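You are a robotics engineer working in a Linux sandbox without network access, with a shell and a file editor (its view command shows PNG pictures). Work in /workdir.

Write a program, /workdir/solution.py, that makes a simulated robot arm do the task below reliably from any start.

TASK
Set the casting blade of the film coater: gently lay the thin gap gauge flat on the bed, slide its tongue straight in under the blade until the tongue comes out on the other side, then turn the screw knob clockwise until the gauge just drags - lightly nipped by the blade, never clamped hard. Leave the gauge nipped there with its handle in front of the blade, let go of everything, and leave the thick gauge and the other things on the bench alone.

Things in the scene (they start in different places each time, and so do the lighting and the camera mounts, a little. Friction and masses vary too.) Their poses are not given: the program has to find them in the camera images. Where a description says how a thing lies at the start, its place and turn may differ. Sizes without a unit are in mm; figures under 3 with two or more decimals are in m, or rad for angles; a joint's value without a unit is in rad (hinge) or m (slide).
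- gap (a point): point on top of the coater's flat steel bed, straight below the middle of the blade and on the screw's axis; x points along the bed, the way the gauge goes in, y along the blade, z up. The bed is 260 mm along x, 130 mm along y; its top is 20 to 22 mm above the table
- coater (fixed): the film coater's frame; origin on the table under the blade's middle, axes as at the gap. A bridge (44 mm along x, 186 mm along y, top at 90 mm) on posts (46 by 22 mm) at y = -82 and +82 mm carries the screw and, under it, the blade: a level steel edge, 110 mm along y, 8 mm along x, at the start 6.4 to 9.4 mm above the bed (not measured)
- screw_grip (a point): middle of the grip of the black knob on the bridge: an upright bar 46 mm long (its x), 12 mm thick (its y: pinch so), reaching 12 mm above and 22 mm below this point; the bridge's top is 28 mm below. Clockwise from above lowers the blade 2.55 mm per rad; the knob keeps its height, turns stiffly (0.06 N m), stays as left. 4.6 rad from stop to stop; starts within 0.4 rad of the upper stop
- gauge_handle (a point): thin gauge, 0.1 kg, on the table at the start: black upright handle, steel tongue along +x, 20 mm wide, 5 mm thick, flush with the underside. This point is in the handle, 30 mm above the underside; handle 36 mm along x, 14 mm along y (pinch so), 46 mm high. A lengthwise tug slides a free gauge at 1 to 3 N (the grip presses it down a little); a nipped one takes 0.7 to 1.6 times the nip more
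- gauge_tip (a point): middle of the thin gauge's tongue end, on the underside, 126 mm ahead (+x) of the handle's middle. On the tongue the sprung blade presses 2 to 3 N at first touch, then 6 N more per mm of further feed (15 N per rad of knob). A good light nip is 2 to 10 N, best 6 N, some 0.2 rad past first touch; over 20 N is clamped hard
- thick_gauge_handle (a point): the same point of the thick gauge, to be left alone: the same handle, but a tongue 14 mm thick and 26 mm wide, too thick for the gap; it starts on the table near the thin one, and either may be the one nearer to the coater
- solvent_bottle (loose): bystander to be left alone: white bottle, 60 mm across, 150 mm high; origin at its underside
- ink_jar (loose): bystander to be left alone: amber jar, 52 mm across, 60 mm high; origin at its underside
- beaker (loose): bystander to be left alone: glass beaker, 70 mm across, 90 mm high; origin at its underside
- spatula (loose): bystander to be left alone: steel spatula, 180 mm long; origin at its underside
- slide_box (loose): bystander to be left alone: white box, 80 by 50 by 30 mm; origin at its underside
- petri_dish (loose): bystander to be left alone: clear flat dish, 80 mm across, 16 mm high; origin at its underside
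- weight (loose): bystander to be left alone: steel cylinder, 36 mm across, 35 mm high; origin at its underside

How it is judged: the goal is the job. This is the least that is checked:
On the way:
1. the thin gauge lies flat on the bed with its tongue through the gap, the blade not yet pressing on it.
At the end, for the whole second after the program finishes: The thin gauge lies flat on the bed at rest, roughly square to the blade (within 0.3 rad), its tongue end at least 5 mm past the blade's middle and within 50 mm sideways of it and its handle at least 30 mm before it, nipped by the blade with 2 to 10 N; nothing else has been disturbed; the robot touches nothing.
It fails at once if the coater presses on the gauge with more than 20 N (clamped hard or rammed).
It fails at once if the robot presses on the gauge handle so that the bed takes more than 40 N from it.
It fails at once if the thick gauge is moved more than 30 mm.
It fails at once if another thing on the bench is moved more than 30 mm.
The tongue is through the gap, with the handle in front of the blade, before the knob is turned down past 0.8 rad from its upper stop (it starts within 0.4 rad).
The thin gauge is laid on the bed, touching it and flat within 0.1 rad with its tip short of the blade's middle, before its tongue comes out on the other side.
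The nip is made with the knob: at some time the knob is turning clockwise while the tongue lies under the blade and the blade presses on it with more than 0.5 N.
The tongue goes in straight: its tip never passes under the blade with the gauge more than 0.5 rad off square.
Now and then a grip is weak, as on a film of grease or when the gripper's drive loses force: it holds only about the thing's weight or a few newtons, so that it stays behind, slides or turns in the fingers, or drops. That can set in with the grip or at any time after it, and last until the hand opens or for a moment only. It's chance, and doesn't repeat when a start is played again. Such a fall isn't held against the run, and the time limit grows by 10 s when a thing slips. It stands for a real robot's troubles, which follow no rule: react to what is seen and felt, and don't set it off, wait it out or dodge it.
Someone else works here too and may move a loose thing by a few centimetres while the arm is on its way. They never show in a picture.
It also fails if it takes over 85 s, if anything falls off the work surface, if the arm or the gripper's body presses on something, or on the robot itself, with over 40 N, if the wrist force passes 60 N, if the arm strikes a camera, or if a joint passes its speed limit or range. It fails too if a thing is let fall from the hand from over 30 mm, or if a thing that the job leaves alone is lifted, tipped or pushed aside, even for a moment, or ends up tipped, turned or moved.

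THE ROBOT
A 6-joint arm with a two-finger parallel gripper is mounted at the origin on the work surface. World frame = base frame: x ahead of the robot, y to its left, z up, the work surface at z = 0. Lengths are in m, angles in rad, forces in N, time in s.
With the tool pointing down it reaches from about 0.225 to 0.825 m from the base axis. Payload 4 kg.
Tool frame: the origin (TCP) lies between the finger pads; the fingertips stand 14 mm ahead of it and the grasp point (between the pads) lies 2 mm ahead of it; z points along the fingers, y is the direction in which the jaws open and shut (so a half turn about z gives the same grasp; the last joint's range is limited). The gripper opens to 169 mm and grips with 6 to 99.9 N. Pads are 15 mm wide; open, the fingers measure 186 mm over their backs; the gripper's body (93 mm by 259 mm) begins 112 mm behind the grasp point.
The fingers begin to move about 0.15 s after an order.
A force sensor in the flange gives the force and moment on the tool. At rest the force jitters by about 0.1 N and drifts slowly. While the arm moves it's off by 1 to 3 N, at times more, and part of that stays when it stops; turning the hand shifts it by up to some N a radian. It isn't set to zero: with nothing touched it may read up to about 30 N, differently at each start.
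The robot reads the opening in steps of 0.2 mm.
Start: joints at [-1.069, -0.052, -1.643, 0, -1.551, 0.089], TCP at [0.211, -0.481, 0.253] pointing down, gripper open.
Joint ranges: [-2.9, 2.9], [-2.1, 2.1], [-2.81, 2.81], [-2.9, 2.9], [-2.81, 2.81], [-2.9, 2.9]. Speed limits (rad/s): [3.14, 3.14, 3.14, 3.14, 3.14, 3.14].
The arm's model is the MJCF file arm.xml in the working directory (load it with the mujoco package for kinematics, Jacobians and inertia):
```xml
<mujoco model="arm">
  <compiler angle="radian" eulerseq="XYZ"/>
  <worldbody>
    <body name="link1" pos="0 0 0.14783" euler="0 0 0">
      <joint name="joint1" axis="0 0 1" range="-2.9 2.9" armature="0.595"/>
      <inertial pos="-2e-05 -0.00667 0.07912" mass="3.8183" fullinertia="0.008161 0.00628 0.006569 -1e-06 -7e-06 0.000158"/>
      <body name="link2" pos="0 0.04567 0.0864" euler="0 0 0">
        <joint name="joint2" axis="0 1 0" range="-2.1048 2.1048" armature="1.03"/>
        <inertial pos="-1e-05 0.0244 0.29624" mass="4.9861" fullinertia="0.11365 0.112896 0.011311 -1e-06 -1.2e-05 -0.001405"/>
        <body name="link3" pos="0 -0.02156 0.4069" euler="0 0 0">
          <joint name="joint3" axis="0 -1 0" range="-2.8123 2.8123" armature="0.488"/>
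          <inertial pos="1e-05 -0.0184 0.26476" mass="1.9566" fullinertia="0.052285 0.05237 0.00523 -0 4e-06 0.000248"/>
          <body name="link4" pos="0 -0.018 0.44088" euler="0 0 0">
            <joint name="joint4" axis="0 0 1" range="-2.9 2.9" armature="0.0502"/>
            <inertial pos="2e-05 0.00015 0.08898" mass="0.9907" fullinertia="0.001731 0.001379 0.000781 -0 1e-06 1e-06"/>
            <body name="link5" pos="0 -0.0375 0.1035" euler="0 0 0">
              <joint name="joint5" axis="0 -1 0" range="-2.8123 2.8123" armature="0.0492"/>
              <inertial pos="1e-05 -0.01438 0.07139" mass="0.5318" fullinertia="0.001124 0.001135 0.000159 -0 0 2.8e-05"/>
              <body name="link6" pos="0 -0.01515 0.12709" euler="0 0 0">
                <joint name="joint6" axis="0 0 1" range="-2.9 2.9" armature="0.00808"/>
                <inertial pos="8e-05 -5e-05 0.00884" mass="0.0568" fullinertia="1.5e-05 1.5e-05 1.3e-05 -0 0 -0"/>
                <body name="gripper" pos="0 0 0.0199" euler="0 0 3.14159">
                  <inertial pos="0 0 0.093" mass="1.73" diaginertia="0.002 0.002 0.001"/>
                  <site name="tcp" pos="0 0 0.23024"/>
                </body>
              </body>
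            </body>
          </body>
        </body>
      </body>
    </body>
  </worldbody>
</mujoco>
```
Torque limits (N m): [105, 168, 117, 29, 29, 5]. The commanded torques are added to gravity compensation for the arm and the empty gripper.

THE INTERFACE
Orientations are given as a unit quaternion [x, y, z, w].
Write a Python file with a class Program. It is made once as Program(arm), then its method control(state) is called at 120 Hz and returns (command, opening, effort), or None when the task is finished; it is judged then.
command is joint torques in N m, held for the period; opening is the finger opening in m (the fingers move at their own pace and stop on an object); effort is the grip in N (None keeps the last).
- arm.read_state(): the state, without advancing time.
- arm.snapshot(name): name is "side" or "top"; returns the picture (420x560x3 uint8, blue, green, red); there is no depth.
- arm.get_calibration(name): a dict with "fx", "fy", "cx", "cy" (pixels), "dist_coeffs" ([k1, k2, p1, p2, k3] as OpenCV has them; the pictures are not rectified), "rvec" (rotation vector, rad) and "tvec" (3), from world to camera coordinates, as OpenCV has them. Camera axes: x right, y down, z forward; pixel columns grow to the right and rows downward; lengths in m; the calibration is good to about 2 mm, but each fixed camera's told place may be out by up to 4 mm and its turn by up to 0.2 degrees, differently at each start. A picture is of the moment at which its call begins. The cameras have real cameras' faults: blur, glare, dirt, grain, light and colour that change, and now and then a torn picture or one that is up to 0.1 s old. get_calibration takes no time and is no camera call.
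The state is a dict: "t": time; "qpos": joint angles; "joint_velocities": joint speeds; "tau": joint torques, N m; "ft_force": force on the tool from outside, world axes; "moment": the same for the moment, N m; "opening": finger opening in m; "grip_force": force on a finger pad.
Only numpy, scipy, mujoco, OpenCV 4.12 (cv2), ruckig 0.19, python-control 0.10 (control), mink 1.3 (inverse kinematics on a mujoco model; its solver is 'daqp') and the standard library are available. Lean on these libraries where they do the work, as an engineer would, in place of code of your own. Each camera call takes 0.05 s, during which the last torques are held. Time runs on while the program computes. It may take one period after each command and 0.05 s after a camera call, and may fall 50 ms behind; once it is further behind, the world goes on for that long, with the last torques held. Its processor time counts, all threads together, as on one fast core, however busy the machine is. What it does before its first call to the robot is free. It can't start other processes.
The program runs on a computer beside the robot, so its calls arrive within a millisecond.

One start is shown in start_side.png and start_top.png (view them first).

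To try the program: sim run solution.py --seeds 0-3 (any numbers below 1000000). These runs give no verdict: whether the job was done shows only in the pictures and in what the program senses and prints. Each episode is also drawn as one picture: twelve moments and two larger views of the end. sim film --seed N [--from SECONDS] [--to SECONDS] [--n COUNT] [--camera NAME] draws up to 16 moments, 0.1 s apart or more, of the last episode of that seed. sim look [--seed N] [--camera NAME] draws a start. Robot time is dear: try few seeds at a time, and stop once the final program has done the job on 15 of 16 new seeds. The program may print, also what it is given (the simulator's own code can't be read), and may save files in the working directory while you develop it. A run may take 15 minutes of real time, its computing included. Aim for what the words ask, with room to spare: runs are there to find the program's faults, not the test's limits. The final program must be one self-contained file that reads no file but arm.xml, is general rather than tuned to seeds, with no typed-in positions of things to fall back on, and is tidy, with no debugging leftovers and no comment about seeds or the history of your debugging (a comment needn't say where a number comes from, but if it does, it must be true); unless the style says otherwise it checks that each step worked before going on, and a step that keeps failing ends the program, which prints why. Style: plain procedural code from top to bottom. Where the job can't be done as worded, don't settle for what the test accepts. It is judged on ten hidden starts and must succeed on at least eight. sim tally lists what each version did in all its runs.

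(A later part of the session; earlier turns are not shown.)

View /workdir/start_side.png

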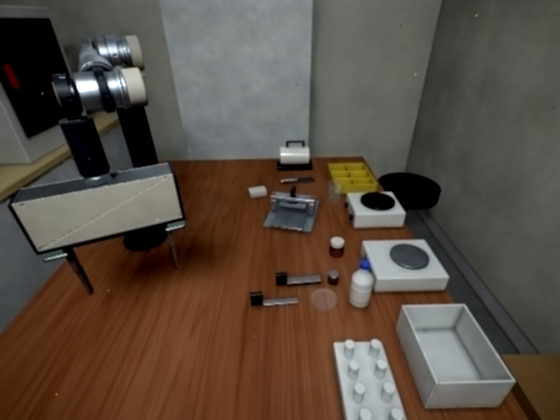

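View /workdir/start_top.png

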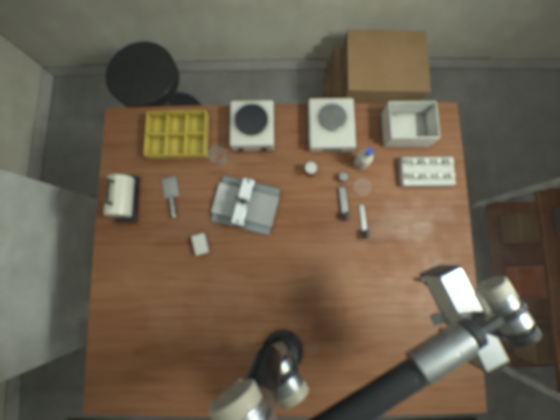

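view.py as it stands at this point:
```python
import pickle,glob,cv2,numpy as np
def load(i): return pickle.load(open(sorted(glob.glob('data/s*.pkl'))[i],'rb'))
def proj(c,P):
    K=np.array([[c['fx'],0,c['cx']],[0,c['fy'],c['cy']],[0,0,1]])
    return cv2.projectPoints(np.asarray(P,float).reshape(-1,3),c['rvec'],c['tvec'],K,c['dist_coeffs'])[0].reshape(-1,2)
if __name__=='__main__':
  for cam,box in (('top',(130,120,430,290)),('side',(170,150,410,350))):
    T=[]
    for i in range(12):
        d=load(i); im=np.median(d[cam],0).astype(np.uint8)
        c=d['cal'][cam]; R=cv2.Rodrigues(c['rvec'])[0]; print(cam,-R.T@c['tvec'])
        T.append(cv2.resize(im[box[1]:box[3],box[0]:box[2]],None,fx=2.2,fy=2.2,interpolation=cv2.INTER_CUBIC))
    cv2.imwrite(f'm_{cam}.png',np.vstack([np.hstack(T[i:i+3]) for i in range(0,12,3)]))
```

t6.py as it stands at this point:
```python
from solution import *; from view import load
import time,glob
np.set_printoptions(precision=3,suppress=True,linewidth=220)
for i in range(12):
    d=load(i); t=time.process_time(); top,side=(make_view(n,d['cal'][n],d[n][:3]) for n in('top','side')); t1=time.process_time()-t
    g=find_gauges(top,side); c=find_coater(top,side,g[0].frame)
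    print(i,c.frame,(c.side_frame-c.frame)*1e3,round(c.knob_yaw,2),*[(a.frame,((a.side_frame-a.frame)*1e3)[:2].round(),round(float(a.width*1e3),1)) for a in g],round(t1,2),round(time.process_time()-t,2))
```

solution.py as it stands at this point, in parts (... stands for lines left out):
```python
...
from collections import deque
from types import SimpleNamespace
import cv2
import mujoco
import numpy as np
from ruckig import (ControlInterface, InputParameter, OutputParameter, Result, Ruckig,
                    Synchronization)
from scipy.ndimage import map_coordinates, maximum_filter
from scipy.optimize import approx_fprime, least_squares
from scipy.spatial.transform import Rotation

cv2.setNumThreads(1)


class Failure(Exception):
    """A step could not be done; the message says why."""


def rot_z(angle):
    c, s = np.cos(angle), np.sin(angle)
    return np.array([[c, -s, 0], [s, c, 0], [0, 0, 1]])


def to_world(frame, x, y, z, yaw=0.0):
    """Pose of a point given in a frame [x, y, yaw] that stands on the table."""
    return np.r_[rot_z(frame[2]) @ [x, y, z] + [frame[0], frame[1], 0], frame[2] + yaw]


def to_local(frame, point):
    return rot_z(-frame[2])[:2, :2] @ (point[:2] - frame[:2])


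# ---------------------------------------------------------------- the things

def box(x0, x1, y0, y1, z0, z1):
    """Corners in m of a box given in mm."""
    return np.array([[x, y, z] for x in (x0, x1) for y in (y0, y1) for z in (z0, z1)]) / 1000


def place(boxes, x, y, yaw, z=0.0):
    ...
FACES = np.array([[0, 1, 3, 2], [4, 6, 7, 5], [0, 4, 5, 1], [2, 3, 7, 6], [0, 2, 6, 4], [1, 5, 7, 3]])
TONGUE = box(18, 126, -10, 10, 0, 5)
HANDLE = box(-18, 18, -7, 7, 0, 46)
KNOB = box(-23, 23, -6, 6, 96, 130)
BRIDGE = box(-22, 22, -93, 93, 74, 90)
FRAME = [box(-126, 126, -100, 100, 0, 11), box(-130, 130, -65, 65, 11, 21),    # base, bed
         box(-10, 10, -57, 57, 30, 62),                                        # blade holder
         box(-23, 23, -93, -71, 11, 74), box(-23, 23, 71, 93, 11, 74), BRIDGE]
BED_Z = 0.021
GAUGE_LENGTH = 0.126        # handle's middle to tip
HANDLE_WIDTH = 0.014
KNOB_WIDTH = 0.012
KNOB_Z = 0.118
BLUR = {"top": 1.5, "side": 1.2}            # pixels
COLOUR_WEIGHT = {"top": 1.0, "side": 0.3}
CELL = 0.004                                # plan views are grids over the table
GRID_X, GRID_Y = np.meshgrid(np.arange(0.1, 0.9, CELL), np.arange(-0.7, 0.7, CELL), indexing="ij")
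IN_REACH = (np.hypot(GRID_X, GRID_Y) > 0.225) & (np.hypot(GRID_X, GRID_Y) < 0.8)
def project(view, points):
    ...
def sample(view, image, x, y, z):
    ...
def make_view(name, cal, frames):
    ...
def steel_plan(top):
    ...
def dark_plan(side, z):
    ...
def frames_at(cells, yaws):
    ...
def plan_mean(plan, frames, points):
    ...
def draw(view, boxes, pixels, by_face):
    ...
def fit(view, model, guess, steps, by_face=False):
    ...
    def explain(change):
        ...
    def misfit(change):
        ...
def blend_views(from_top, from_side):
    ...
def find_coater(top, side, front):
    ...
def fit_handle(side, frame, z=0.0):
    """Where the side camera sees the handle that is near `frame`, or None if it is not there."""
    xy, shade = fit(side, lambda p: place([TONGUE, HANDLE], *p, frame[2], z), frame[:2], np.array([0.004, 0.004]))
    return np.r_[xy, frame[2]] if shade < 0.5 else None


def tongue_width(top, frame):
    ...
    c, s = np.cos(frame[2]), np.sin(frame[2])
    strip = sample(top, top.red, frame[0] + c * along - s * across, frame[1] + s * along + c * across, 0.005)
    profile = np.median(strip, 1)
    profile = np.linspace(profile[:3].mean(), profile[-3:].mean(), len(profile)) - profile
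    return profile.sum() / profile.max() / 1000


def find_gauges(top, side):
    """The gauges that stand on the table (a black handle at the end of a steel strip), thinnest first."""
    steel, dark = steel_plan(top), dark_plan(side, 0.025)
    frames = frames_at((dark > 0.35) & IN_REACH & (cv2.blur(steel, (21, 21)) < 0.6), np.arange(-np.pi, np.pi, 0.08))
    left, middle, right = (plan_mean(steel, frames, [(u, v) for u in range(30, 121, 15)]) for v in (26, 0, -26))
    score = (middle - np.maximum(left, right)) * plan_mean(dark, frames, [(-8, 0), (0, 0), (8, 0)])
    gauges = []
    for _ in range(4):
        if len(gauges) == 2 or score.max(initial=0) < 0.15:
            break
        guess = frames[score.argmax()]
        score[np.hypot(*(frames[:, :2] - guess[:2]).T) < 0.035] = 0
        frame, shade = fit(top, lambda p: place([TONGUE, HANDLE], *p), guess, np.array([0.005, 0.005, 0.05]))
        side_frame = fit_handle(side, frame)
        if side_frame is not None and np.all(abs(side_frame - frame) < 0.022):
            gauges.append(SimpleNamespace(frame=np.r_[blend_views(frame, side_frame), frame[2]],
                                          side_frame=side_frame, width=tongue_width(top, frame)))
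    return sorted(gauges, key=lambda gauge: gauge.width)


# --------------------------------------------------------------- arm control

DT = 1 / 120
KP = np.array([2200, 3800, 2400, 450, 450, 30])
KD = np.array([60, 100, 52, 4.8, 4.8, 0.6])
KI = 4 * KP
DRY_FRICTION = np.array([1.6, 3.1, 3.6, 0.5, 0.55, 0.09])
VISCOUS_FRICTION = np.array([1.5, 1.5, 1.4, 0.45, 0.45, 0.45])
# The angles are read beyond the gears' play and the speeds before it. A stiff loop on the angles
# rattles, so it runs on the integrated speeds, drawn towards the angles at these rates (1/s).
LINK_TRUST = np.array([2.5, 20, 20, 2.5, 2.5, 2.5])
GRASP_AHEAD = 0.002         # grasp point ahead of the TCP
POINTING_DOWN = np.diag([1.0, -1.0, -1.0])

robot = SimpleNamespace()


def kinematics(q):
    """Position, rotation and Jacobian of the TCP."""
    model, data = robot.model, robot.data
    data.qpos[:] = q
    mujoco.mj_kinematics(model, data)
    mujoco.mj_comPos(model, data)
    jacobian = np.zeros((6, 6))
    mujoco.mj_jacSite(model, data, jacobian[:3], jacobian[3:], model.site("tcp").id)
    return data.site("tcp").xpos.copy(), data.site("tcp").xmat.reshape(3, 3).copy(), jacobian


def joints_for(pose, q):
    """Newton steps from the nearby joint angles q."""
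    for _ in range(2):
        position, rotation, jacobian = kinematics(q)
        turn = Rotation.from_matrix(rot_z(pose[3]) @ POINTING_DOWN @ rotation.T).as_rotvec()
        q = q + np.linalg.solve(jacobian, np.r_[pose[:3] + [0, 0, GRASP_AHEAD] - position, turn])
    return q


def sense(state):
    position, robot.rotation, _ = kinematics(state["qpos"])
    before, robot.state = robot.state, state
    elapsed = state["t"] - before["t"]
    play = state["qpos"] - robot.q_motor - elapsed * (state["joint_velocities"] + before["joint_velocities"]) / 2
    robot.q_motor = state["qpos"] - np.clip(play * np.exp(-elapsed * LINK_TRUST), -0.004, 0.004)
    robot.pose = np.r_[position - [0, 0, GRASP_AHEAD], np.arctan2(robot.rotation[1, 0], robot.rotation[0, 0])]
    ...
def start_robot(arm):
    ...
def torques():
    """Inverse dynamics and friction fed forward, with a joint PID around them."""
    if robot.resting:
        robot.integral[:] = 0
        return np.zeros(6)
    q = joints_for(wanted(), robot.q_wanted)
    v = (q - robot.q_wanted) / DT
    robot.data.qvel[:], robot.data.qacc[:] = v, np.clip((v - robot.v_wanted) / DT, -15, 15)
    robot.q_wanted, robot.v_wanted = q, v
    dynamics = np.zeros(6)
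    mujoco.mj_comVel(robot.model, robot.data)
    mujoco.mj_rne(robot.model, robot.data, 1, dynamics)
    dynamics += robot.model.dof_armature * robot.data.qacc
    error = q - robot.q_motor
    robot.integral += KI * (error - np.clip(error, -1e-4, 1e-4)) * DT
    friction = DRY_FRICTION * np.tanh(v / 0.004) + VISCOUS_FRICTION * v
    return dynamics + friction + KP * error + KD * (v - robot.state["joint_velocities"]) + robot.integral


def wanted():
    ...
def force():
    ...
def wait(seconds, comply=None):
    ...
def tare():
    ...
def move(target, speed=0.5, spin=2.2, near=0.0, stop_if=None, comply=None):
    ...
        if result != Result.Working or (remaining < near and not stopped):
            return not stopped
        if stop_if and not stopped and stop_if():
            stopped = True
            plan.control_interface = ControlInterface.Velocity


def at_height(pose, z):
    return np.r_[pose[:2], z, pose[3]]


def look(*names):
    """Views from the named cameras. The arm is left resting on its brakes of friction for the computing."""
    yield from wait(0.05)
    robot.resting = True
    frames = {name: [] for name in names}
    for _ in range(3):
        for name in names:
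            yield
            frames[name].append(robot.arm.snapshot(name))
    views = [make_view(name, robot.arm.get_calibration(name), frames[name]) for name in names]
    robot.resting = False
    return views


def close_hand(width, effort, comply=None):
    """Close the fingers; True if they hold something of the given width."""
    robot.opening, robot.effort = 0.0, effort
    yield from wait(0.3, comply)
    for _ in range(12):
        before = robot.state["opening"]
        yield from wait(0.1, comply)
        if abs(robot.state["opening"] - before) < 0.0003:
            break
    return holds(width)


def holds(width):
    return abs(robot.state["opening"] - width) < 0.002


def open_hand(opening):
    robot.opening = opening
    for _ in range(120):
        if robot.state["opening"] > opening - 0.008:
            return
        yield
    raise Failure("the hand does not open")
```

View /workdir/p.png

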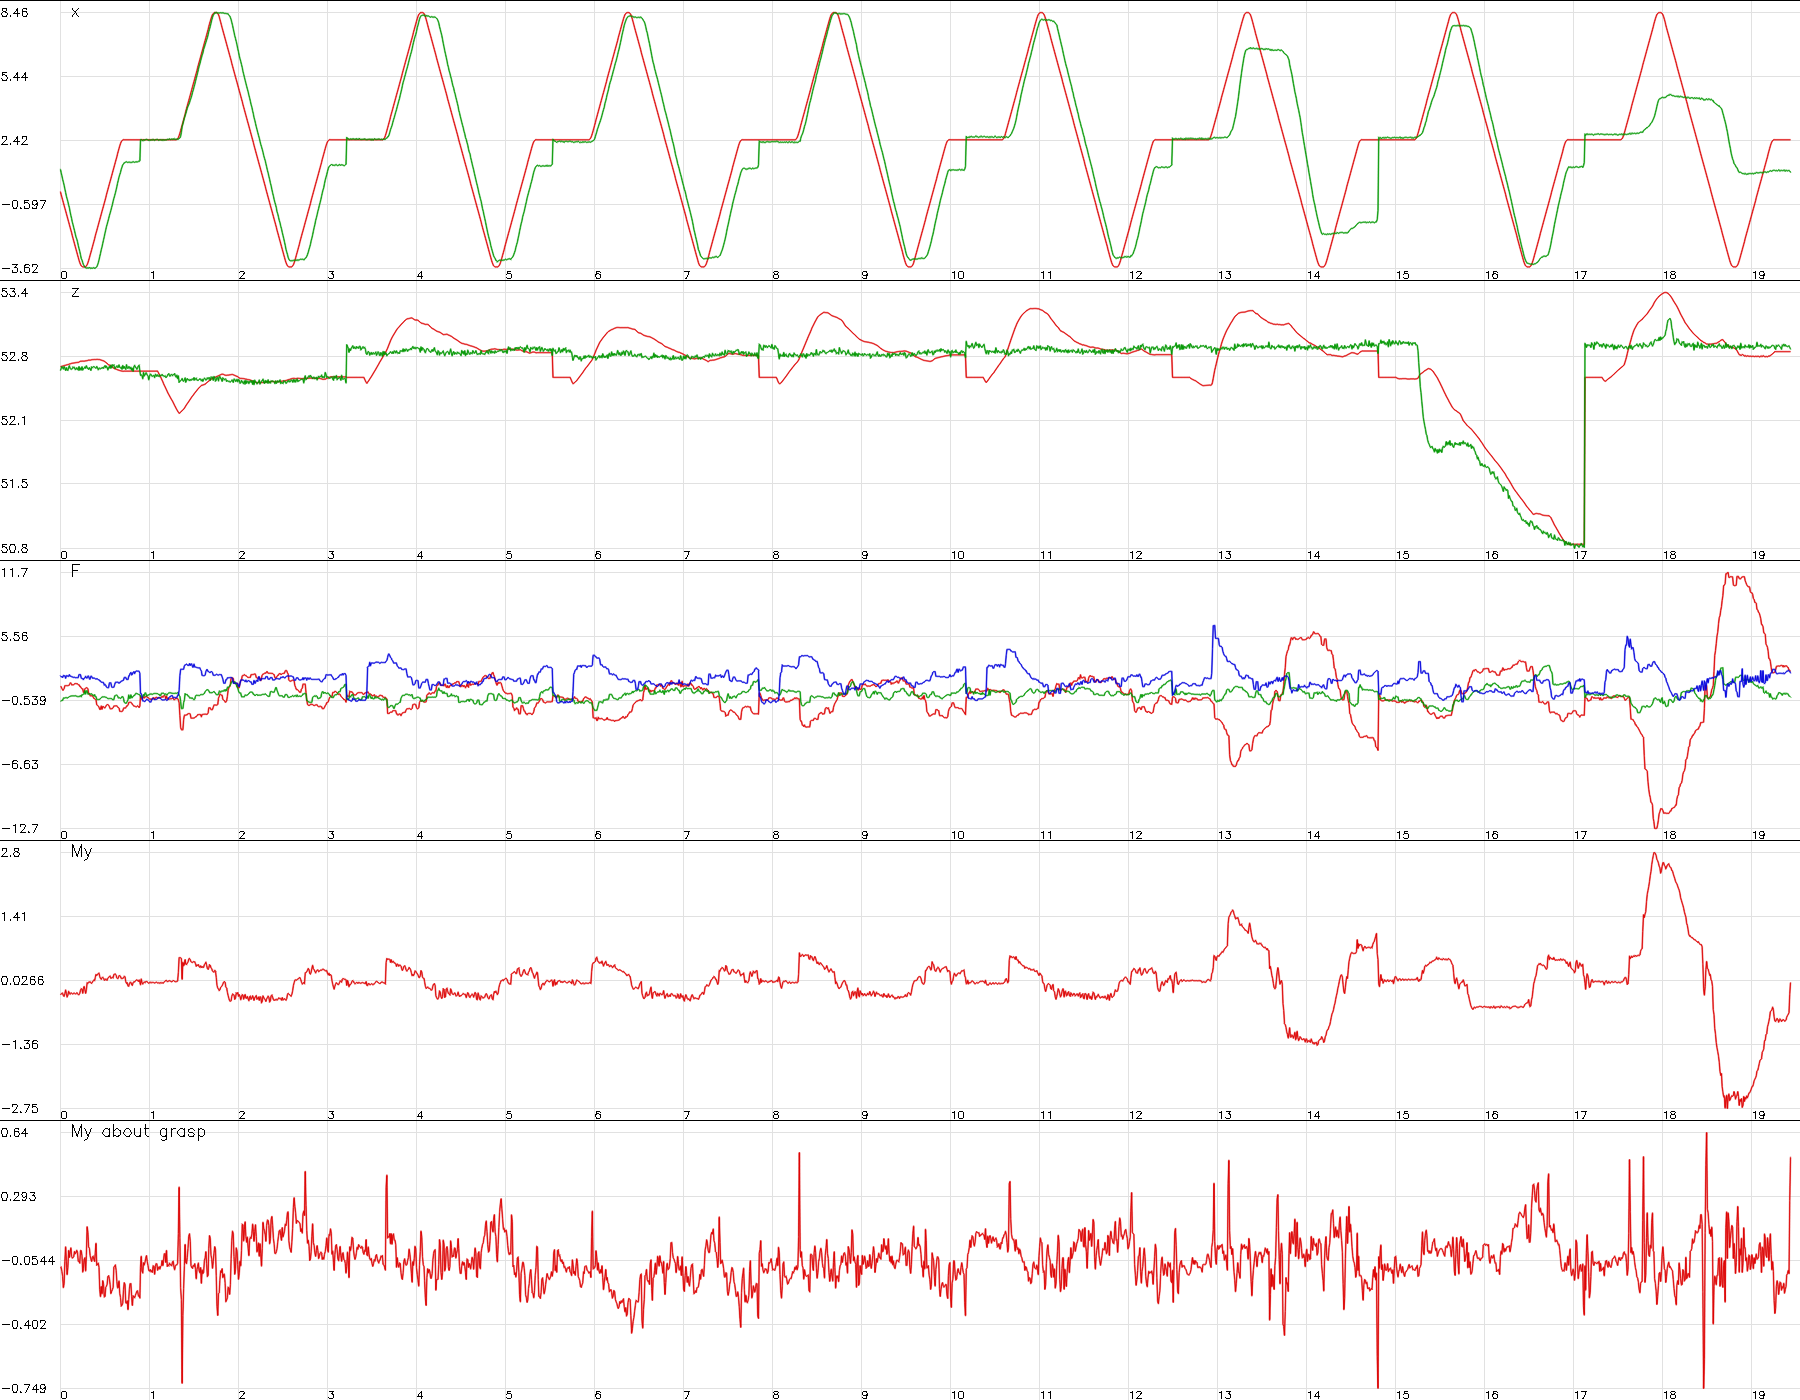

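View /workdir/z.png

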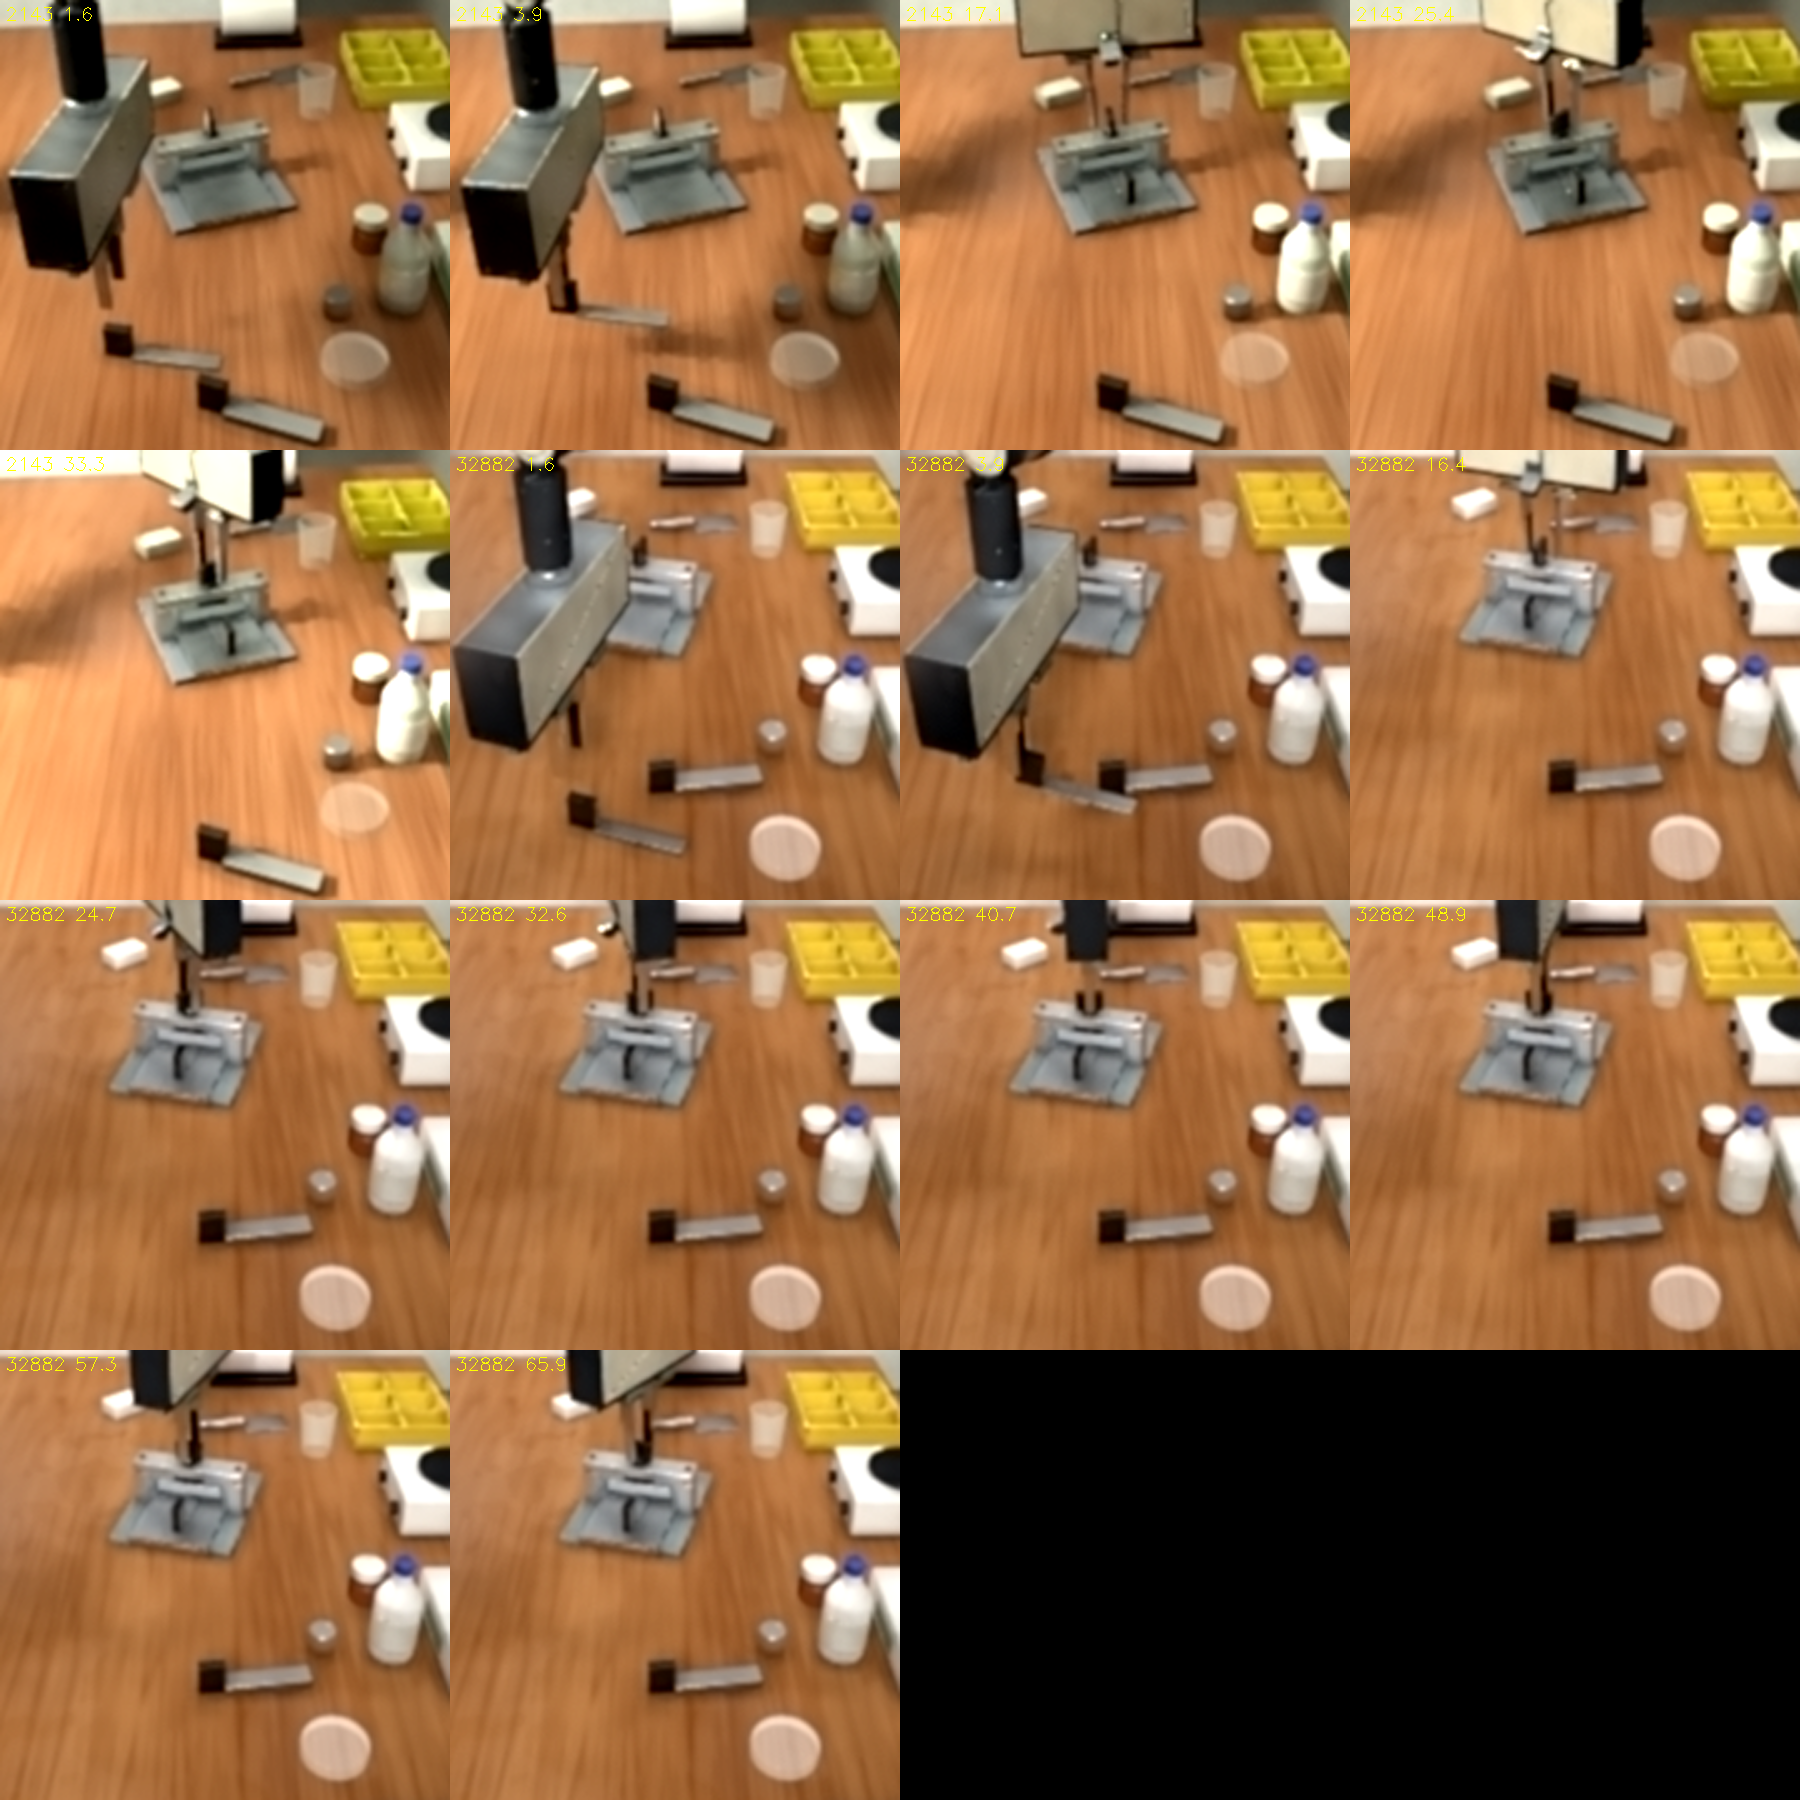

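```bash
cd /workdir; cat > t7.py <<'E'
from solution import *; import solution as S, pickle,glob
np.set_printoptions(precision=3,suppress=True,linewidth=220)
for f in glob.glob('logs/*.pkl'):
    L,V=pickle.load(open(f,'rb')); sv=[v for v in V if v[1]=='side']
    m=lambda t:np.mean([np.r_[l['ft_force'],l['moment']] for l in L if t-.25<l['t']<t+.02],0)
    R=rot_z(-sv[1][4][3]); d=m(sv[2][0])-m(sv[1][0]); print(f,'dF',R@d[:3],'dM',R@d[3:])
    top,side=(make_view(*v[1:4]) for v in V[:2]); g=find_gauges(top,side); c=find_coater(top,side,g[0].frame)
    for v in sv[3:]:
        s=make_view(*v[1:4]); G=to_world(c.side_frame,-.088,0,0)[[0,1,3]]; st=np.array([.004,.004]); o=[]
        r=SimpleNamespace(**vars(s)); r.light=s.light/side.light; r.red=s.red*0
        for view,extra,bf in((s,[],False),(s,place(FRAME[1:3],*c.side_frame),True),(r,[],False),(r,[],True)):
            xy,sh=fit(view,lambda p:extra+place([TONGUE,HANDLE],*p,G[2],BED_Z),G[:2],st,bf); o.append(np.r_[to_local(c.side_frame,xy)*1e3,sh].round(2))
        print('   ',*o)
E
OPENBLAS_NUM_THREADS=1 python t7.py
```

```text
logs/32882.pkl dF [-0.654 -0.101 -0.815] dM [-0.01   0.059 -0.005]
    [-70.86  -3.54   0.34] [-88.47  -0.38   0.41] [-77.15  -4.89   0.37] [-87.65   0.13   0.47]
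    [-71.57  -3.14   0.33] [-87.01  -0.15   0.3 ] [-76.39  -3.9    0.36] [-86.     0.43   0.4 ]
    [-72.97  -3.33   0.34] [-87.96  -0.47   0.3 ] [-77.33  -3.9    0.37] [-86.83   0.1    0.38]
    [-73.6   -3.01   0.37] [-88.08  -0.37   0.32] [-77.94  -3.57   0.39] [-87.34   0.2    0.42]
    [-73.89  -2.54   0.36] [-87.39  -0.32   0.25] [-79.13  -3.36   0.38] [-88.48  -0.05   0.34]
    [-76.64  -2.34   0.36] [-80.26  -5.12  -0.  ] [-81.69  -3.15   0.36] [-82.26  -5.52   0.19]
    [-76.61  -3.03   0.36] [-80.16  -5.49  -0.  ] [-81.74  -3.65   0.37] [-82.18  -5.78   0.18]
logs/2143.pkl dF [-0.046  0.17  -1.937] dM [-0.015  0.05   0.008]
    [-81.74  -3.9    0.44] [-85.19   0.5    0.19] [-97.9   -0.91   0.45] [-83.17   0.13   0.86]
    [-83.15  -3.82   0.46] [-84.33  -0.06   0.25] [-98.75  -1.07   0.46] [-82.5   -0.42   1.03]
    [-85.99  -2.85   0.53] [-88.16   1.08   0.3 ] [-100.92   -0.66    0.49] [-88.3    1.11   0.82]
logs/20957.pkl dF [-0.56  -0.108 -0.715] dM [ 0.004  0.09  -0.002]
    [-78.75   1.91   0.29] [-81.93  -0.66  -0.02] [-86.16  -0.07   0.33] [-83.91  -1.9    0.28]
    [-80.24   1.44   0.29] [-82.03  -1.12  -0.03] [-87.24  -0.32   0.32] [-85.51  -2.56   0.26]
    [-82.64   1.4    0.28] [-84.07  -1.21  -0.02] [-89.33  -0.36   0.3 ] [-88.25  -2.87   0.22]
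    [-83.33   1.57   0.28] [-87.73  -1.49   0.  ] [-90.84  -0.4    0.3 ] [-90.45  -2.59   0.23]
```

```bash
cd /workdir; python - <<'E'
s=open('solution.py').read()
s=s.replace('''class Failure(Exception):
    """A step could not be done; the message says why."""
''','''class Failure(Exception):
    """A step did not work; the message says why."""
''')
s=s.replace('''def to_world(frame, x, y, z, yaw=0.0):''','''def wrap(angle):
    return (angle + np.pi) % (2 * np.pi) - np.pi


def to_world(frame, x, y, z, yaw=0.0):''')
s=s.replace('''def to_local(frame, point):
''','''def to_local(frame, point):
''')
s=s.replace('''(point[:2] - frame[:2])
''','''(point[:2] - frame[:2])


def at_height(pose, z):
    return np.r_[pose[:2], z, pose[3]]


def distance(a, b):
    return np.linalg.norm(a[:2] - b[:2])
''')
s=s.replace("shade < 0.5 else None","shade < 0.7 else None")
a=s.index("def find_gauges"); b=s.index("# --------------------------------------------------------------- arm control")
s=s[:a]+'''def find_gauges(top, side):
    """Up to two gauges on the table: each a black handle at the end of an unbroken steel strip."""
    steel, dark = steel_plan(top), dark_plan(side, 0.025)
    frames = frames_at((dark > 0.3) & IN_REACH & (cv2.blur(steel, (21, 21)) < 0.7), np.arange(-np.pi, np.pi, 0.08))
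    left, right = (plan_mean(steel, frames, [(u, v) for u in range(30, 121, 15)]) for v in (26, -26))
    strip = np.min([plan_mean(steel, frames, [(u, 0)]) for u in range(30, 116, 12)], 0)
    score = (strip - np.maximum(left, right)) * plan_mean(dark, frames, [(-8, 0), (0, 0), (8, 0)])
    gauges = []
    for _ in range(4):
        if len(gauges) == 2 or score.max(initial=0) < 0.12:
            break
        guess = frames[score.argmax()]
        score[np.hypot(*(frames[:, :2] - guess[:2]).T) < 0.035] = 0
        frame, _ = fit(top, lambda p: place([TONGUE, HANDLE], *p), guess, np.array([0.005, 0.005, 0.05]))
        side_frame = fit_handle(side, frame)
        if side_frame is None or np.any(abs(side_frame - frame) > 0.022):
            continue
        if all(distance(frame, other.frame) > 0.025 for other in gauges):
            gauges.append(SimpleNamespace(frame=np.r_[blend_views(frame, side_frame), frame[2]],
                                          side_frame=side_frame, width=tongue_width(top, frame)))
    return gauges


def find_handle_near(top, side, frame, thick):
    """A gauge near `frame` by its handle alone, for when its tongue lies over the coater."""
    score = dark_plan(side, 0.028) * dark_plan(top, 0.035)
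    score[np.hypot(GRID_X - frame[0], GRID_Y - frame[1]) > 0.1] = 0
    score[np.hypot(GRID_X - thick.frame[0], GRID_Y - thick.frame[1]) < 0.035] = 0
    if score.max() < 0.08:
        return None
    guess = frames_at(score == score.max(), [frame[2]])[0]
    xy, _ = fit(top, lambda p: place([TONGUE, HANDLE], *p, frame[2]), guess[:2], np.array([0.004, 0.004]))
    side_frame = fit_handle(side, guess)
    if side_frame is None or distance(side_frame, xy) > 0.03:
        return None
    return SimpleNamespace(frame=np.r_[blend_views(xy, side_frame), frame[2]], side_frame=side_frame)


def find_handle_on_bed(side, coater):
    """The handle's x and y in the coater's frame if it stands in front of the blade, else None."""
    spots = [to_world(coater.side_frame, x, y, 0)[[0, 1, 3]]
             for x in np.arange(-0.18, -0.055, CELL) for y in np.arange(-0.048, 0.05, CELL / 2)]
    dark = plan_mean(dark_plan(side, BED_Z + 0.023), np.array(spots), [(u, 0) for u in range(-24, 25, 8)])
    frame = fit_handle(side, spots[dark.argmax()], BED_Z) if dark.max() > 0.25 else None
    return None if frame is None else to_local(coater.side_frame, frame)


def tongue_hangs(before, after, frame, lift):
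    """Whether the side views before and after lifting the gauge show its tongue hanging down."""
    change = abs(np.log(after.light / before.light)) + 0.5 * abs(after.red - before.red)
    pitch, along = np.meshgrid(np.arange(-0.06, 1.0, 0.04), np.linspace(0.04, 0.115, 16), indexing="ij")
    reach = along * np.cos(pitch)
    x, y = frame[0] + reach * np.cos(frame[2]), frame[1] + reach * np.sin(frame[2])
    score = np.median(sample(after, change, x, y, lift + 0.003 - along * np.sin(pitch)), 1)
    level = pitch[:, 0] < 0.1
    return score[~level].max() > 1.5 * score[level].max()


'''+s[b:]
s=s.replace('''    q = joints_for(wanted(), robot.q_wanted)
    v = (q - robot.q_wanted) / DT
    robot.data.qvel[:], robot.data.qacc[:] = v, np.clip((v - robot.v_wanted) / DT, -15, 15)
''','''    q = joints_for(wanted(), robot.q_wanted)
    vx, vy, vz, spin = robot.plan.current_velocity
    v = np.linalg.solve(kinematics(q)[2], [vx, vy, vz, 0, 0, spin])
    robot.data.qvel[:], robot.data.qacc[:] = v, (v - robot.v_wanted) / DT
''')
s=s.replace('''def at_height(pose, z):
    return np.r_[pose[:2], z, pose[3]]


def look(*names):
    """Views from the named cameras. The arm is left resting on its brakes of friction for the computing."""
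''','''def half_turn(*poses):
    """The nearest whole number of half turns of the hand, as a pose offset, at which the wrist can take all poses."""
    offsets = [np.array([0, 0, 0, k * np.pi]) for k in range(-3, 4)]
    offsets = [o for o in offsets if all(abs(np.arctan2(p[1], p[0]) - p[3] - o[3]) < WRIST_RANGE for p in poses)]
    if not offsets:
        raise Failure("the wrist cannot turn far enough")
    return min(offsets, key=lambda o: abs(poses[0][3] + o[3] - wanted()[3]))


def look(*names):
    """Views from the named cameras. Friction alone holds the arm until the next control period."""
''')
s=s.replace("POINTING_DOWN = ","WRIST_RANGE = 2.7\nPOINTING_DOWN = ",1)
s=s[:s.index("def close_hand")]+'''def holds(width):
    return abs(robot.state["opening"] - width) < 0.002


def close_hand(width, effort, comply=None):
    """Close the fingers; True if they hold something of the given width."""
    robot.opening, robot.effort = 0.0, effort
    yield from wait(0.3, comply)
    for _ in range(12):
        before = robot.state["opening"]
        yield from wait(0.1, comply)
        if abs(robot.state["opening"] - before) < 0.0003:
            break
    return holds(width)


def open_hand(opening):
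    robot.opening = opening
    for _ in range(240):
        if robot.state["opening"] > opening - 0.008:
            return
        yield
    raise Failure("the hand does not open")


# ----------------------------------------------------------- placing the gauge

OPEN = 0.044                # finger opening for coming down over the handle or the knob
AJAR = 0.030                # finger opening for taking a fresh grip on the spot
TABLE_GRIP_Z = 0.034
BED_GRIP_Z = BED_Z + 0.028
CARRY_Z = TABLE_GRIP_Z + 0.066      # the gauge clears the other handle and the jar
CLEAR_Z = 0.157             # the fingertips clear the knob
LAY_X = -0.030 - GAUGE_LENGTH       # handle in the coater's frame, the tip short of the bridge
THROUGH_X = 0.048 - GAUGE_LENGTH    # the same with the tip well out on the other side
PRESS = 1.5                 # N on the bed while sliding


def survey():
    """Find the coater, the thin gauge and the thick one."""
    for _ in range(4):
        top, side = yield from look("top", "side")
        try:
            gauges = sorted(find_gauges(top, side), key=lambda gauge: gauge.width)
            if len(gauges) < 2:
                raise Failure("cannot see two gauges")
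            if gauges[1].width < 1.06 * gauges[0].width:
                raise Failure("cannot tell the thin gauge from the thick one")
            return find_coater(top, side, (gauges[0].frame + gauges[1].frame) / 2), *gauges
        except Failure as failure:
            reason = str(failure)
        yield from wait(1.0)
    raise Failure(reason)


def find_again(coater, thin, thick):
    """After a mishap: the thin gauge on the table or its handle's place on the bed, and the thick gauge."""
    for _ in range(3):
        top, side = yield from look("top", "side")
        gauges = sorted(find_gauges(top, side), key=lambda gauge: distance(gauge.frame, thick.frame))
        if gauges and distance(gauges[0].frame, thick.frame) < (0.06 if len(gauges) == 2 else 0.01):
            thick = gauges.pop(0)
        if gauges and distance(gauges[0].frame, thin.frame) < 0.2:
            return gauges[0], None, thick
        on_bed = find_handle_on_bed(side, coater)
        if on_bed is not None:
            return thin, on_bed, thick
        leaning = find_handle_near(top, side, thin.frame, thick)
        if leaning:
            return leaning, None, thick
        yield from wait(0.5)
    raise Failure("cannot find the thin gauge any more")


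def carry_route(thin, thick, coater):
    """Poses from above the gauge to above the bed: back off, turn, and pass beside the thick gauge if possible."""
    start = to_world(thin.frame, 0, 0, CARRY_Z)
    yaw = start[3] + wrap(coater.frame[2] - start[3]) - coater.frame[2]
    thick_local = to_local(coater.frame, thick.frame)
    crowded = distance(thick_local, np.array([LAY_X, 0])) < 0.065
    end = to_world(coater.frame, LAY_X, -0.022 * np.sign(thick_local[1]) * crowded, CARRY_Z, yaw)
    thick_line = [to_world(thick.frame, x, 0, 0)[:2] for x in np.linspace(-0.018, GAUGE_LENGTH, 8)]

    def cost(route):
        poses = np.concatenate([np.linspace(a, b, 10) for a, b in zip(route, route[1:])])
        heading = np.c_[np.cos(poses[:, 3]), np.sin(poses[:, 3])]
        swept = np.concatenate([poses[:, :2] + x * heading for x in np.linspace(0, GAUGE_LENGTH, 6)])
        crowding = np.maximum(0.05 - cdist(swept, thick_line).min(1), 0).mean()
        too_near_base = np.hypot(*poses[:, :2].T).min() < 0.26
        return too_near_base + crowding + 0.002 * sum(distance(a, b) for a, b in zip(route, route[1:]))

    routes = []
    for back in (0.04, 0.1, 0.16):
        backed = to_world(thin.frame, -back, 0, CARRY_Z)
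        x, y = to_local(coater.frame, backed)
        for turned_x in (LAY_X - 0.015, min(x, LAY_X - 0.015)):
            routes.append([start, backed, to_world(coater.frame, turned_x, y, CARRY_Z, yaw), end])
    return min(routes, key=cost)


def pick_up(thin, hover):
    robot.opening = OPEN
    yield from move(at_height(hover, CLEAR_Z), near=0.04)
    yield from move(hover)
    before, = yield from look("side")
    seen = fit_handle(before, thin.side_frame)
    if seen is None or distance(seen, thin.side_frame) > 0.005:
        raise Failure("the gauge has been moved")

    grasp = at_height(hover, TABLE_GRIP_Z)
    yield from tare()
    yield from move(grasp, 0.07, stop_if=lambda: force()[2] > 6)
    if robot.pose[2] > TABLE_GRIP_Z + 0.004:
        raise Failure("the fingers met something above the handle")
    if not (yield from close_hand(HANDLE_WIDTH, 50)):
        raise Failure("the fingers missed the handle")

    if not (yield from move(hover, 0.1, stop_if=lambda: not holds(HANDLE_WIDTH))):
        raise Failure("the gauge slipped out while being lifted")
    after, = yield from look("side")
    if tongue_hangs(before, after, seen, CARRY_Z - TABLE_GRIP_Z):
        yield from lower_loosely(TABLE_GRIP_Z)
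        raise Failure("the gauge turned in the fingers")


def lower_loosely(z):
    """Lower a gauge that hangs by its handle, with a grip in which it can swing level."""
    robot.effort = 6
    yield from move(at_height(wanted(), z), 0.04, stop_if=lambda: force()[2] > 5 or not holds(HANDLE_WIDTH))


def carry(thin, route):
    """Follow the route, keeping track of where the gauge would land."""
    flip = route[0][3] - thin.frame[2]
    for pose in route[1:]:
        arrived = yield from move(pose, 0.16, 1.2, near=0.002 if pose is route[-1] else 0.015,
                                  stop_if=lambda: not holds(HANDLE_WIDTH))
        thin.frame = np.r_[robot.pose[:2], wanted()[3] - flip]
        if not arrived:
            raise Failure("the gauge slipped out on the way")


def lay_down(above):
    """Lower the gauge until it touches the bed, and let go so that it settles flat."""
    level = BED_Z + TABLE_GRIP_Z
    yield from move(above, 0.16)
    yield from tare()
    if (yield from move(at_height(above, level + 0.006), 0.05, stop_if=lambda: force()[2] > 4)):
        yield from move(at_height(above, level - 0.012), 0.01, stop_if=lambda: force()[2] > 2)
    if robot.pose[2] > level + 0.003:
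        yield from lower_loosely(level)
    if robot.pose[2] > level + 0.02 and holds(HANDLE_WIDTH):
        yield from move(above, 0.1)
        raise Failure("something is in the way above the bed")
    yield from open_hand(AJAR)
    yield from move(at_height(above, BED_GRIP_Z), 0.05)


def hop_to(pose):
    """Go up, over and down to a grasp with the hand open."""
    yield from open_hand(OPEN)
    if wanted()[2] < CLEAR_Z:
        yield from move(at_height(wanted(), CLEAR_Z), near=0.01)
    yield from move(at_height(pose, CLEAR_Z), near=0.004)
    robot.force_zero = np.median(robot.forces, 0)
    if not (yield from move(pose, 0.15, stop_if=lambda: force()[2] > 10)):
        raise Failure("the fingers met something on the way down")


def press_on_bed():
    return np.array([0, 0, np.clip(0.002 * (force()[2] - PRESS), -0.006, 0.006)])


def grip_on_bed():
    """Take the handle and press it lightly on the bed. Returns a test of whether the grip has slipped since.

    The bed holds the gauge up, so a hand that sinks under this light load is sliding on the handle.
    """
    yield from tare()
    if not (yield from close_hand(HANDLE_WIDTH, 35)):
        raise Failure("the fingers missed the handle on the bed")
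    height = robot.pose[2]
    yield from wait(0.15, press_on_bed)
    return lambda: robot.pose[2] < height - 0.001 or not holds(HANDLE_WIDTH)


def slide_in(coater):
    """Push the gauge, lying on the bed, straight through the gap. Returns the hand's pose there."""
    axis = rot_z(coater.frame[2])[:, 0]
    start = wanted()
    slipped = yield from grip_on_bed()
    through = start + np.r_[axis * (THROUGH_X - to_local(coater.frame, start)[0]), 0]
    if not (yield from move(at_height(through, wanted()[2]), 0.025, comply=press_on_bed,
                            stop_if=lambda: slipped() or force() @ axis < -7)):
        if slipped():
            raise Failure("the grip slipped while sliding the gauge in")
        yield from move(wanted() - np.r_[axis * 0.015, 0], 0.025)
        raise Failure("the tongue is blocked")
    return through


def check_through(coater):
    for _ in range(3):
        side, = yield from look("side")
        handle = find_handle_on_bed(side, coater)
        if handle is not None and handle[0] > THROUGH_X - 0.022 and abs(handle[1]) < 0.04:
            return
    raise Failure("the gauge is not seen lying through the gap")


def place_gauge(coater, thin, thick):
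    """Get the thin gauge under the blade. Returns the hand's pose on its handle and its drag while free."""
    out_of_view, on_bed = wanted(), None
    for attempts_left in range(4, -1, -1):
        try:
            if on_bed is None:
                route = carry_route(thin, thick, coater)
                route = list(route + half_turn(*route))
                yield from pick_up(thin, route[0])
                yield from carry(thin, route)
                yield from lay_down(route[-1])
            else:
                grasp = to_world(coater.frame, *on_bed, BED_GRIP_Z)
                yield from hop_to(grasp + half_turn(grasp))
            handle = yield from slide_in(coater)
            free_drag = yield from measure_drag(coater, handle, gripped=True)
            yield from rise()
            yield from check_through(coater)
            return handle, free_drag
        except Failure as failure:
            if not attempts_left or (holds(HANDLE_WIDTH) and robot.pose[2] > BED_Z + TABLE_GRIP_Z + 0.02):
                raise
            print(f"Trying again: {failure}.")
        yield from rise()
        yield from move(out_of_view)
        thin, on_bed, thick = yield from find_again(coater, thin, thick)


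def rise():
    yield from open_hand(AJAR)
    yield from move(at_height(wanted(), CLEAR_Z + 0.01))


# ------------------------------------------------------------ setting the nip

BEST_NIP = 6.0              # N
NIP_PER_RAD = 15.0
STROKE = 0.007              # length of a tug
MOST_DRAG = 17.0            # N at which a tug is given up
LAST_ROUND = 74.0           # s; a later round of turning and tugging would not end in time


def stroke(axis, goal, slipped):
    """Slide the gauge along `axis` to the coordinate `goal`. Returns the drag over the last part."""
    drags = []

    def finished():
        left = goal - robot.pose[:3] @ axis
        if left < 0.6 * STROKE:
            drags.append(-force() @ axis)
        return left <= 0 or -force() @ axis > MOST_DRAG or slipped()

    yield from move(wanted() + np.r_[axis * 4 * STROKE, 0], 0.014, stop_if=finished, comply=press_on_bed)
    return np.mean(drags) if drags else MOST_DRAG


def measure_drag(coater, handle):
    """Tug the gauge forth and back, so that the sensor's offset cancels, and let go."""
    axis = rot_z(coater.frame[2])[:, 0]
    home = handle[:3] @ axis
    for _ in range(3):
        slipped = yield from grip_on_bed()
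        forth = yield from stroke(axis, home + STROKE, slipped)
        back = yield from stroke(-axis, -home, slipped)
        held = not slipped()
        yield from move(np.r_[robot.pose[:2], wanted()[2:]], 0.05)
        yield from open_hand(AJAR)
        if held:
            return (forth + back) / 2
        print("Trying again: the grip slipped during a tug.")
        yield from move(handle, 0.05)
    raise Failure("the grip keeps slipping on the handle")


def follow_knob():
    """Give way to the knob, so that the hand finds the screw's axis."""
    load = force()
    return np.clip(0.0025 * (load - np.clip(load, -2, 2)), -0.03, 0.03)


def turn_knob(knob, angle):
    """Turn the knob, whose grasp pose is `knob`, clockwise by `angle`. Returns its new grasp pose."""
    turned = knob - [0, 0, 0, angle]
    flip = half_turn(knob, turned)
    yield from hop_to(knob + flip)
    for _ in range(3):
        yield from tare()
        if (yield from close_hand(KNOB_WIDTH, 25, follow_knob)):
            yield from move(np.r_[wanted()[:3], turned[3] + flip[3]], spin=1.0, comply=follow_knob,
                            stop_if=lambda: not holds(KNOB_WIDTH))
            yield from wait(0.15, follow_knob)
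            square = abs(robot.state["opening"] - KNOB_WIDTH) < 0.0006
            if square and abs(wanted()[3] - turned[3] - flip[3]) < 0.005:
                return np.r_[wanted()[:2], turned[2:]]
        print("Trying again: the knob did not follow the fingers.")
        yield from open_hand(OPEN)
    raise Failure("the knob does not follow the fingers")


def set_nip(coater, handle, free_drag):
    """Turn and tug until the nip is known to be light. Returns the estimate of the nip.

    Every combination of first-touch angle, first-touch force and friction that the
    coater allows is weighed by how well it explains the drags felt so far.
    """
    touch, first_force, friction = (grid.ravel() for grid in np.meshgrid(
        np.arange(0.45, 2.1, 0.01), [2.0, 2.5, 3.0], np.linspace(0.7, 1.6, 10), indexing="ij"))
    weights = np.ones(len(touch))
    knob = to_world(coater.frame, 0, 0, KNOB_Z, coater.knob_yaw)
    angle, next_angle = 0.0, 0.95
    while robot.state["t"] < LAST_ROUND:
        knob = yield from turn_knob(knob, next_angle - angle)
        angle = next_angle
        grasp = handle + half_turn(handle)
        yield from hop_to(grasp)
        extra_drag = (yield from measure_drag(coater, grasp)) - free_drag

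        nip = np.where(angle > touch, first_force + NIP_PER_RAD * (angle - touch), 0)
        spread = 0.45 + 0.07 * abs(extra_drag)
        weights *= np.exp(-0.5 * ((friction * nip - extra_drag) / spread) ** 2) + 1e-4
        weights /= weights.sum()
        low, middle, high = np.quantile(nip, [0.02, 0.5, 0.98], weights=weights, method="inverted_cdf")
        print(f"Knob at {angle:.2f} rad: {extra_drag:.1f} N of extra drag, nip {low:.1f} to {high:.1f} N.")
        if extra_drag > 2.5 and low > 3.5 and high < 8.5:
            return middle
        if middle > 0:
            next_angle = angle + (BEST_NIP - middle) / NIP_PER_RAD
        elif angle < touch.max():
            next_angle = angle + 0.4        # still under 10 N if the blade was just about to touch
        else:
            raise Failure("the blade does not come down on the gauge")
    raise Failure("no time left to settle the nip")


# ------------------------------------------------------------------- the job

def do_job():
    try:
        coater, thin, thick = yield from survey()
        handle, free_drag = yield from place_gauge(coater, thin, thick)
        nip = yield from set_nip(coater, handle, free_drag)
        yield from rise()
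        yield from check_through(coater)
        print(f"Done: the gauge is nipped with about {nip:.1f} N.")
    except Failure as failure:
        print(f"Stopped: {failure}.")
        if not holds(HANDLE_WIDTH) or robot.pose[2] < BED_Z + TABLE_GRIP_Z + 0.02:
            robot.opening = OPEN
            yield from wait(0.4)
            yield from move(at_height(wanted(), max(wanted()[2], CLEAR_Z)))
    yield from wait(0.1)


class Program:
    def __init__(self, arm):
        start_robot(arm)
        self.job = do_job()

    def control(self, state):
        sense(state)
        try:
            next(self.job)
        except StopIteration:
            return None
        return torques(), robot.opening, robot.effort
'''
s=s.replace("from scipy.spatial.transform","from scipy.spatial.distance import cdist\nfrom scipy.spatial.transform")
s=s.replace('''            free_drag = yield from measure_drag(coater, handle, gripped=True)
''','''            yield from open_hand(AJAR)
            free_drag = yield from measure_drag(coater, handle)
''')
open('solution.py','w').write(s)
E
cat > t6.py <<'E'
from solution import *; from view import load
import time,glob,pickle
np.set_printoptions(precision=3,suppress=True,linewidth=220)
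for i in range(12):
    d=load(i); top,side=(make_view(n,d['cal'][n],d[n][:3]) for n in('top','side'))
    g=sorted(find_gauges(top,side),key=lambda g:g.width); c=find_coater(top,side,g[0].frame)
    r=carry_route(g[0],g[1],c)
    print(i,[round(float(a.width*1e3),1) for a in g],find_handle_on_bed(side,c),*[p[[0,1,3]] for p in r],to_local(c.frame,g[1].frame))
for f in glob.glob('logs/*.pkl'):
    L,V=pickle.load(open(f,'rb')); sv=[make_view(*v[1:4]) for v in V if v[1]=='side']
    top,side=(make_view(*v[1:4]) for v in V[:2]); g=sorted(find_gauges(top,side),key=lambda g:g.width); c=find_coater(top,side,g[0].frame)
    print(f,[find_handle_on_bed(s,c) for s in sv[3:]])
E
OPENBLAS_NUM_THREADS=1 python t6.py | sed 's/array//g'; python -c "import numpy;print(numpy.__version__)"
```

```text
0 [27.5, 36.7] None [ 0.424 -0.269  0.543] [ 0.39  -0.29   0.543] [ 0.39  -0.29   1.242] [ 0.57  -0.062  1.242] [-0.387 -0.024]
1 [26.1, 32.4] None [ 0.394 -0.295 -0.191] [ 0.355 -0.288 -0.191] [ 0.355 -0.288  1.866] [ 0.556 -0.066  1.866] [-0.443  0.137]
2 [29.5, 36.0] [-0.077 -0.028] [ 0.487 -0.264 -0.013] [ 0.447 -0.264 -0.013] [ 0.447 -0.264  1.298] [ 0.559 -0.04   1.298] [-0.477 -0.01 ]
3 [30.0, 36.4] None [ 0.489 -0.293 -0.207] [ 0.333 -0.26  -0.207] [ 0.328 -0.172  1.629] [ 0.586 -0.142  1.629] [-0.246  0.097]
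4 [25.1, 31.7] None [ 0.364 -0.291  0.02 ] [ 0.324 -0.292  0.02 ] [ 0.324 -0.292  1.285] [ 0.573 -0.172  1.285] [-0.377  0.032]
5 [28.9, 36.6] None [ 0.415 -0.346 -0.331] [ 0.32  -0.313 -0.331] [ 0.32  -0.313  1.303] [ 0.452 -0.035  1.303] [-0.39  -0.141]
6 [26.8, 36.0] None [ 0.389 -0.326 -0.427] [ 0.353 -0.31  -0.427] [ 0.353 -0.31   1.47 ] [ 0.498 -0.138  1.47 ] [-0.444 -0.051]
7 [30.9, 36.1] None [ 0.45  -0.335 -0.451] [ 0.306 -0.265 -0.451] [ 0.306 -0.265  1.75 ] [ 0.567 -0.013  1.75 ] [-0.401  0.124]
8 [29.6, 36.6] None [ 0.387 -0.204 -0.11 ] [ 0.348 -0.2   -0.11 ] [ 0.348 -0.2    1.766] [ 0.458 -0.097  1.766] [-0.404  0.184]
9 [27.9, 37.2] None [ 0.473 -0.233 -0.281] [ 0.435 -0.222 -0.281] [ 0.435 -0.222  1.39 ] [ 0.515 -0.122  1.39 ] [-0.398  0.006]
10 [30.5, 36.4] [-0.221 -0.02 ] [ 0.452 -0.331 -0.029] [ 0.292 -0.326 -0.029] [ 0.292 -0.326  1.334] [ 0.454 -0.187  1.334] [-0.196 -0.009]
11 [29.0, 38.3] None [ 0.478 -0.382  0.308] [ 0.325 -0.43   0.308] [ 0.325 -0.43   1.264] [0.506 0.042 1.264] [-0.454 -0.068]
logs/32882.pkl [([-0.069, -0.003]), ([-0.07 , -0.003]), ([-0.072, -0.003]), ([-0.072, -0.003]), ([-0.073, -0.002]), ([-0.075, -0.002]), ([-0.076, -0.003])]
logs/2143.pkl [([-0.075, -0.007]), ([-0.082, -0.005]), ([-0.079, -0.005])]
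logs/20957.pkl [([-0.077,  0.002]), ([-0.08 ,  0.002]), ([-0.082,  0.002]), ([-0.082,  0.002])]
2.3.5
```

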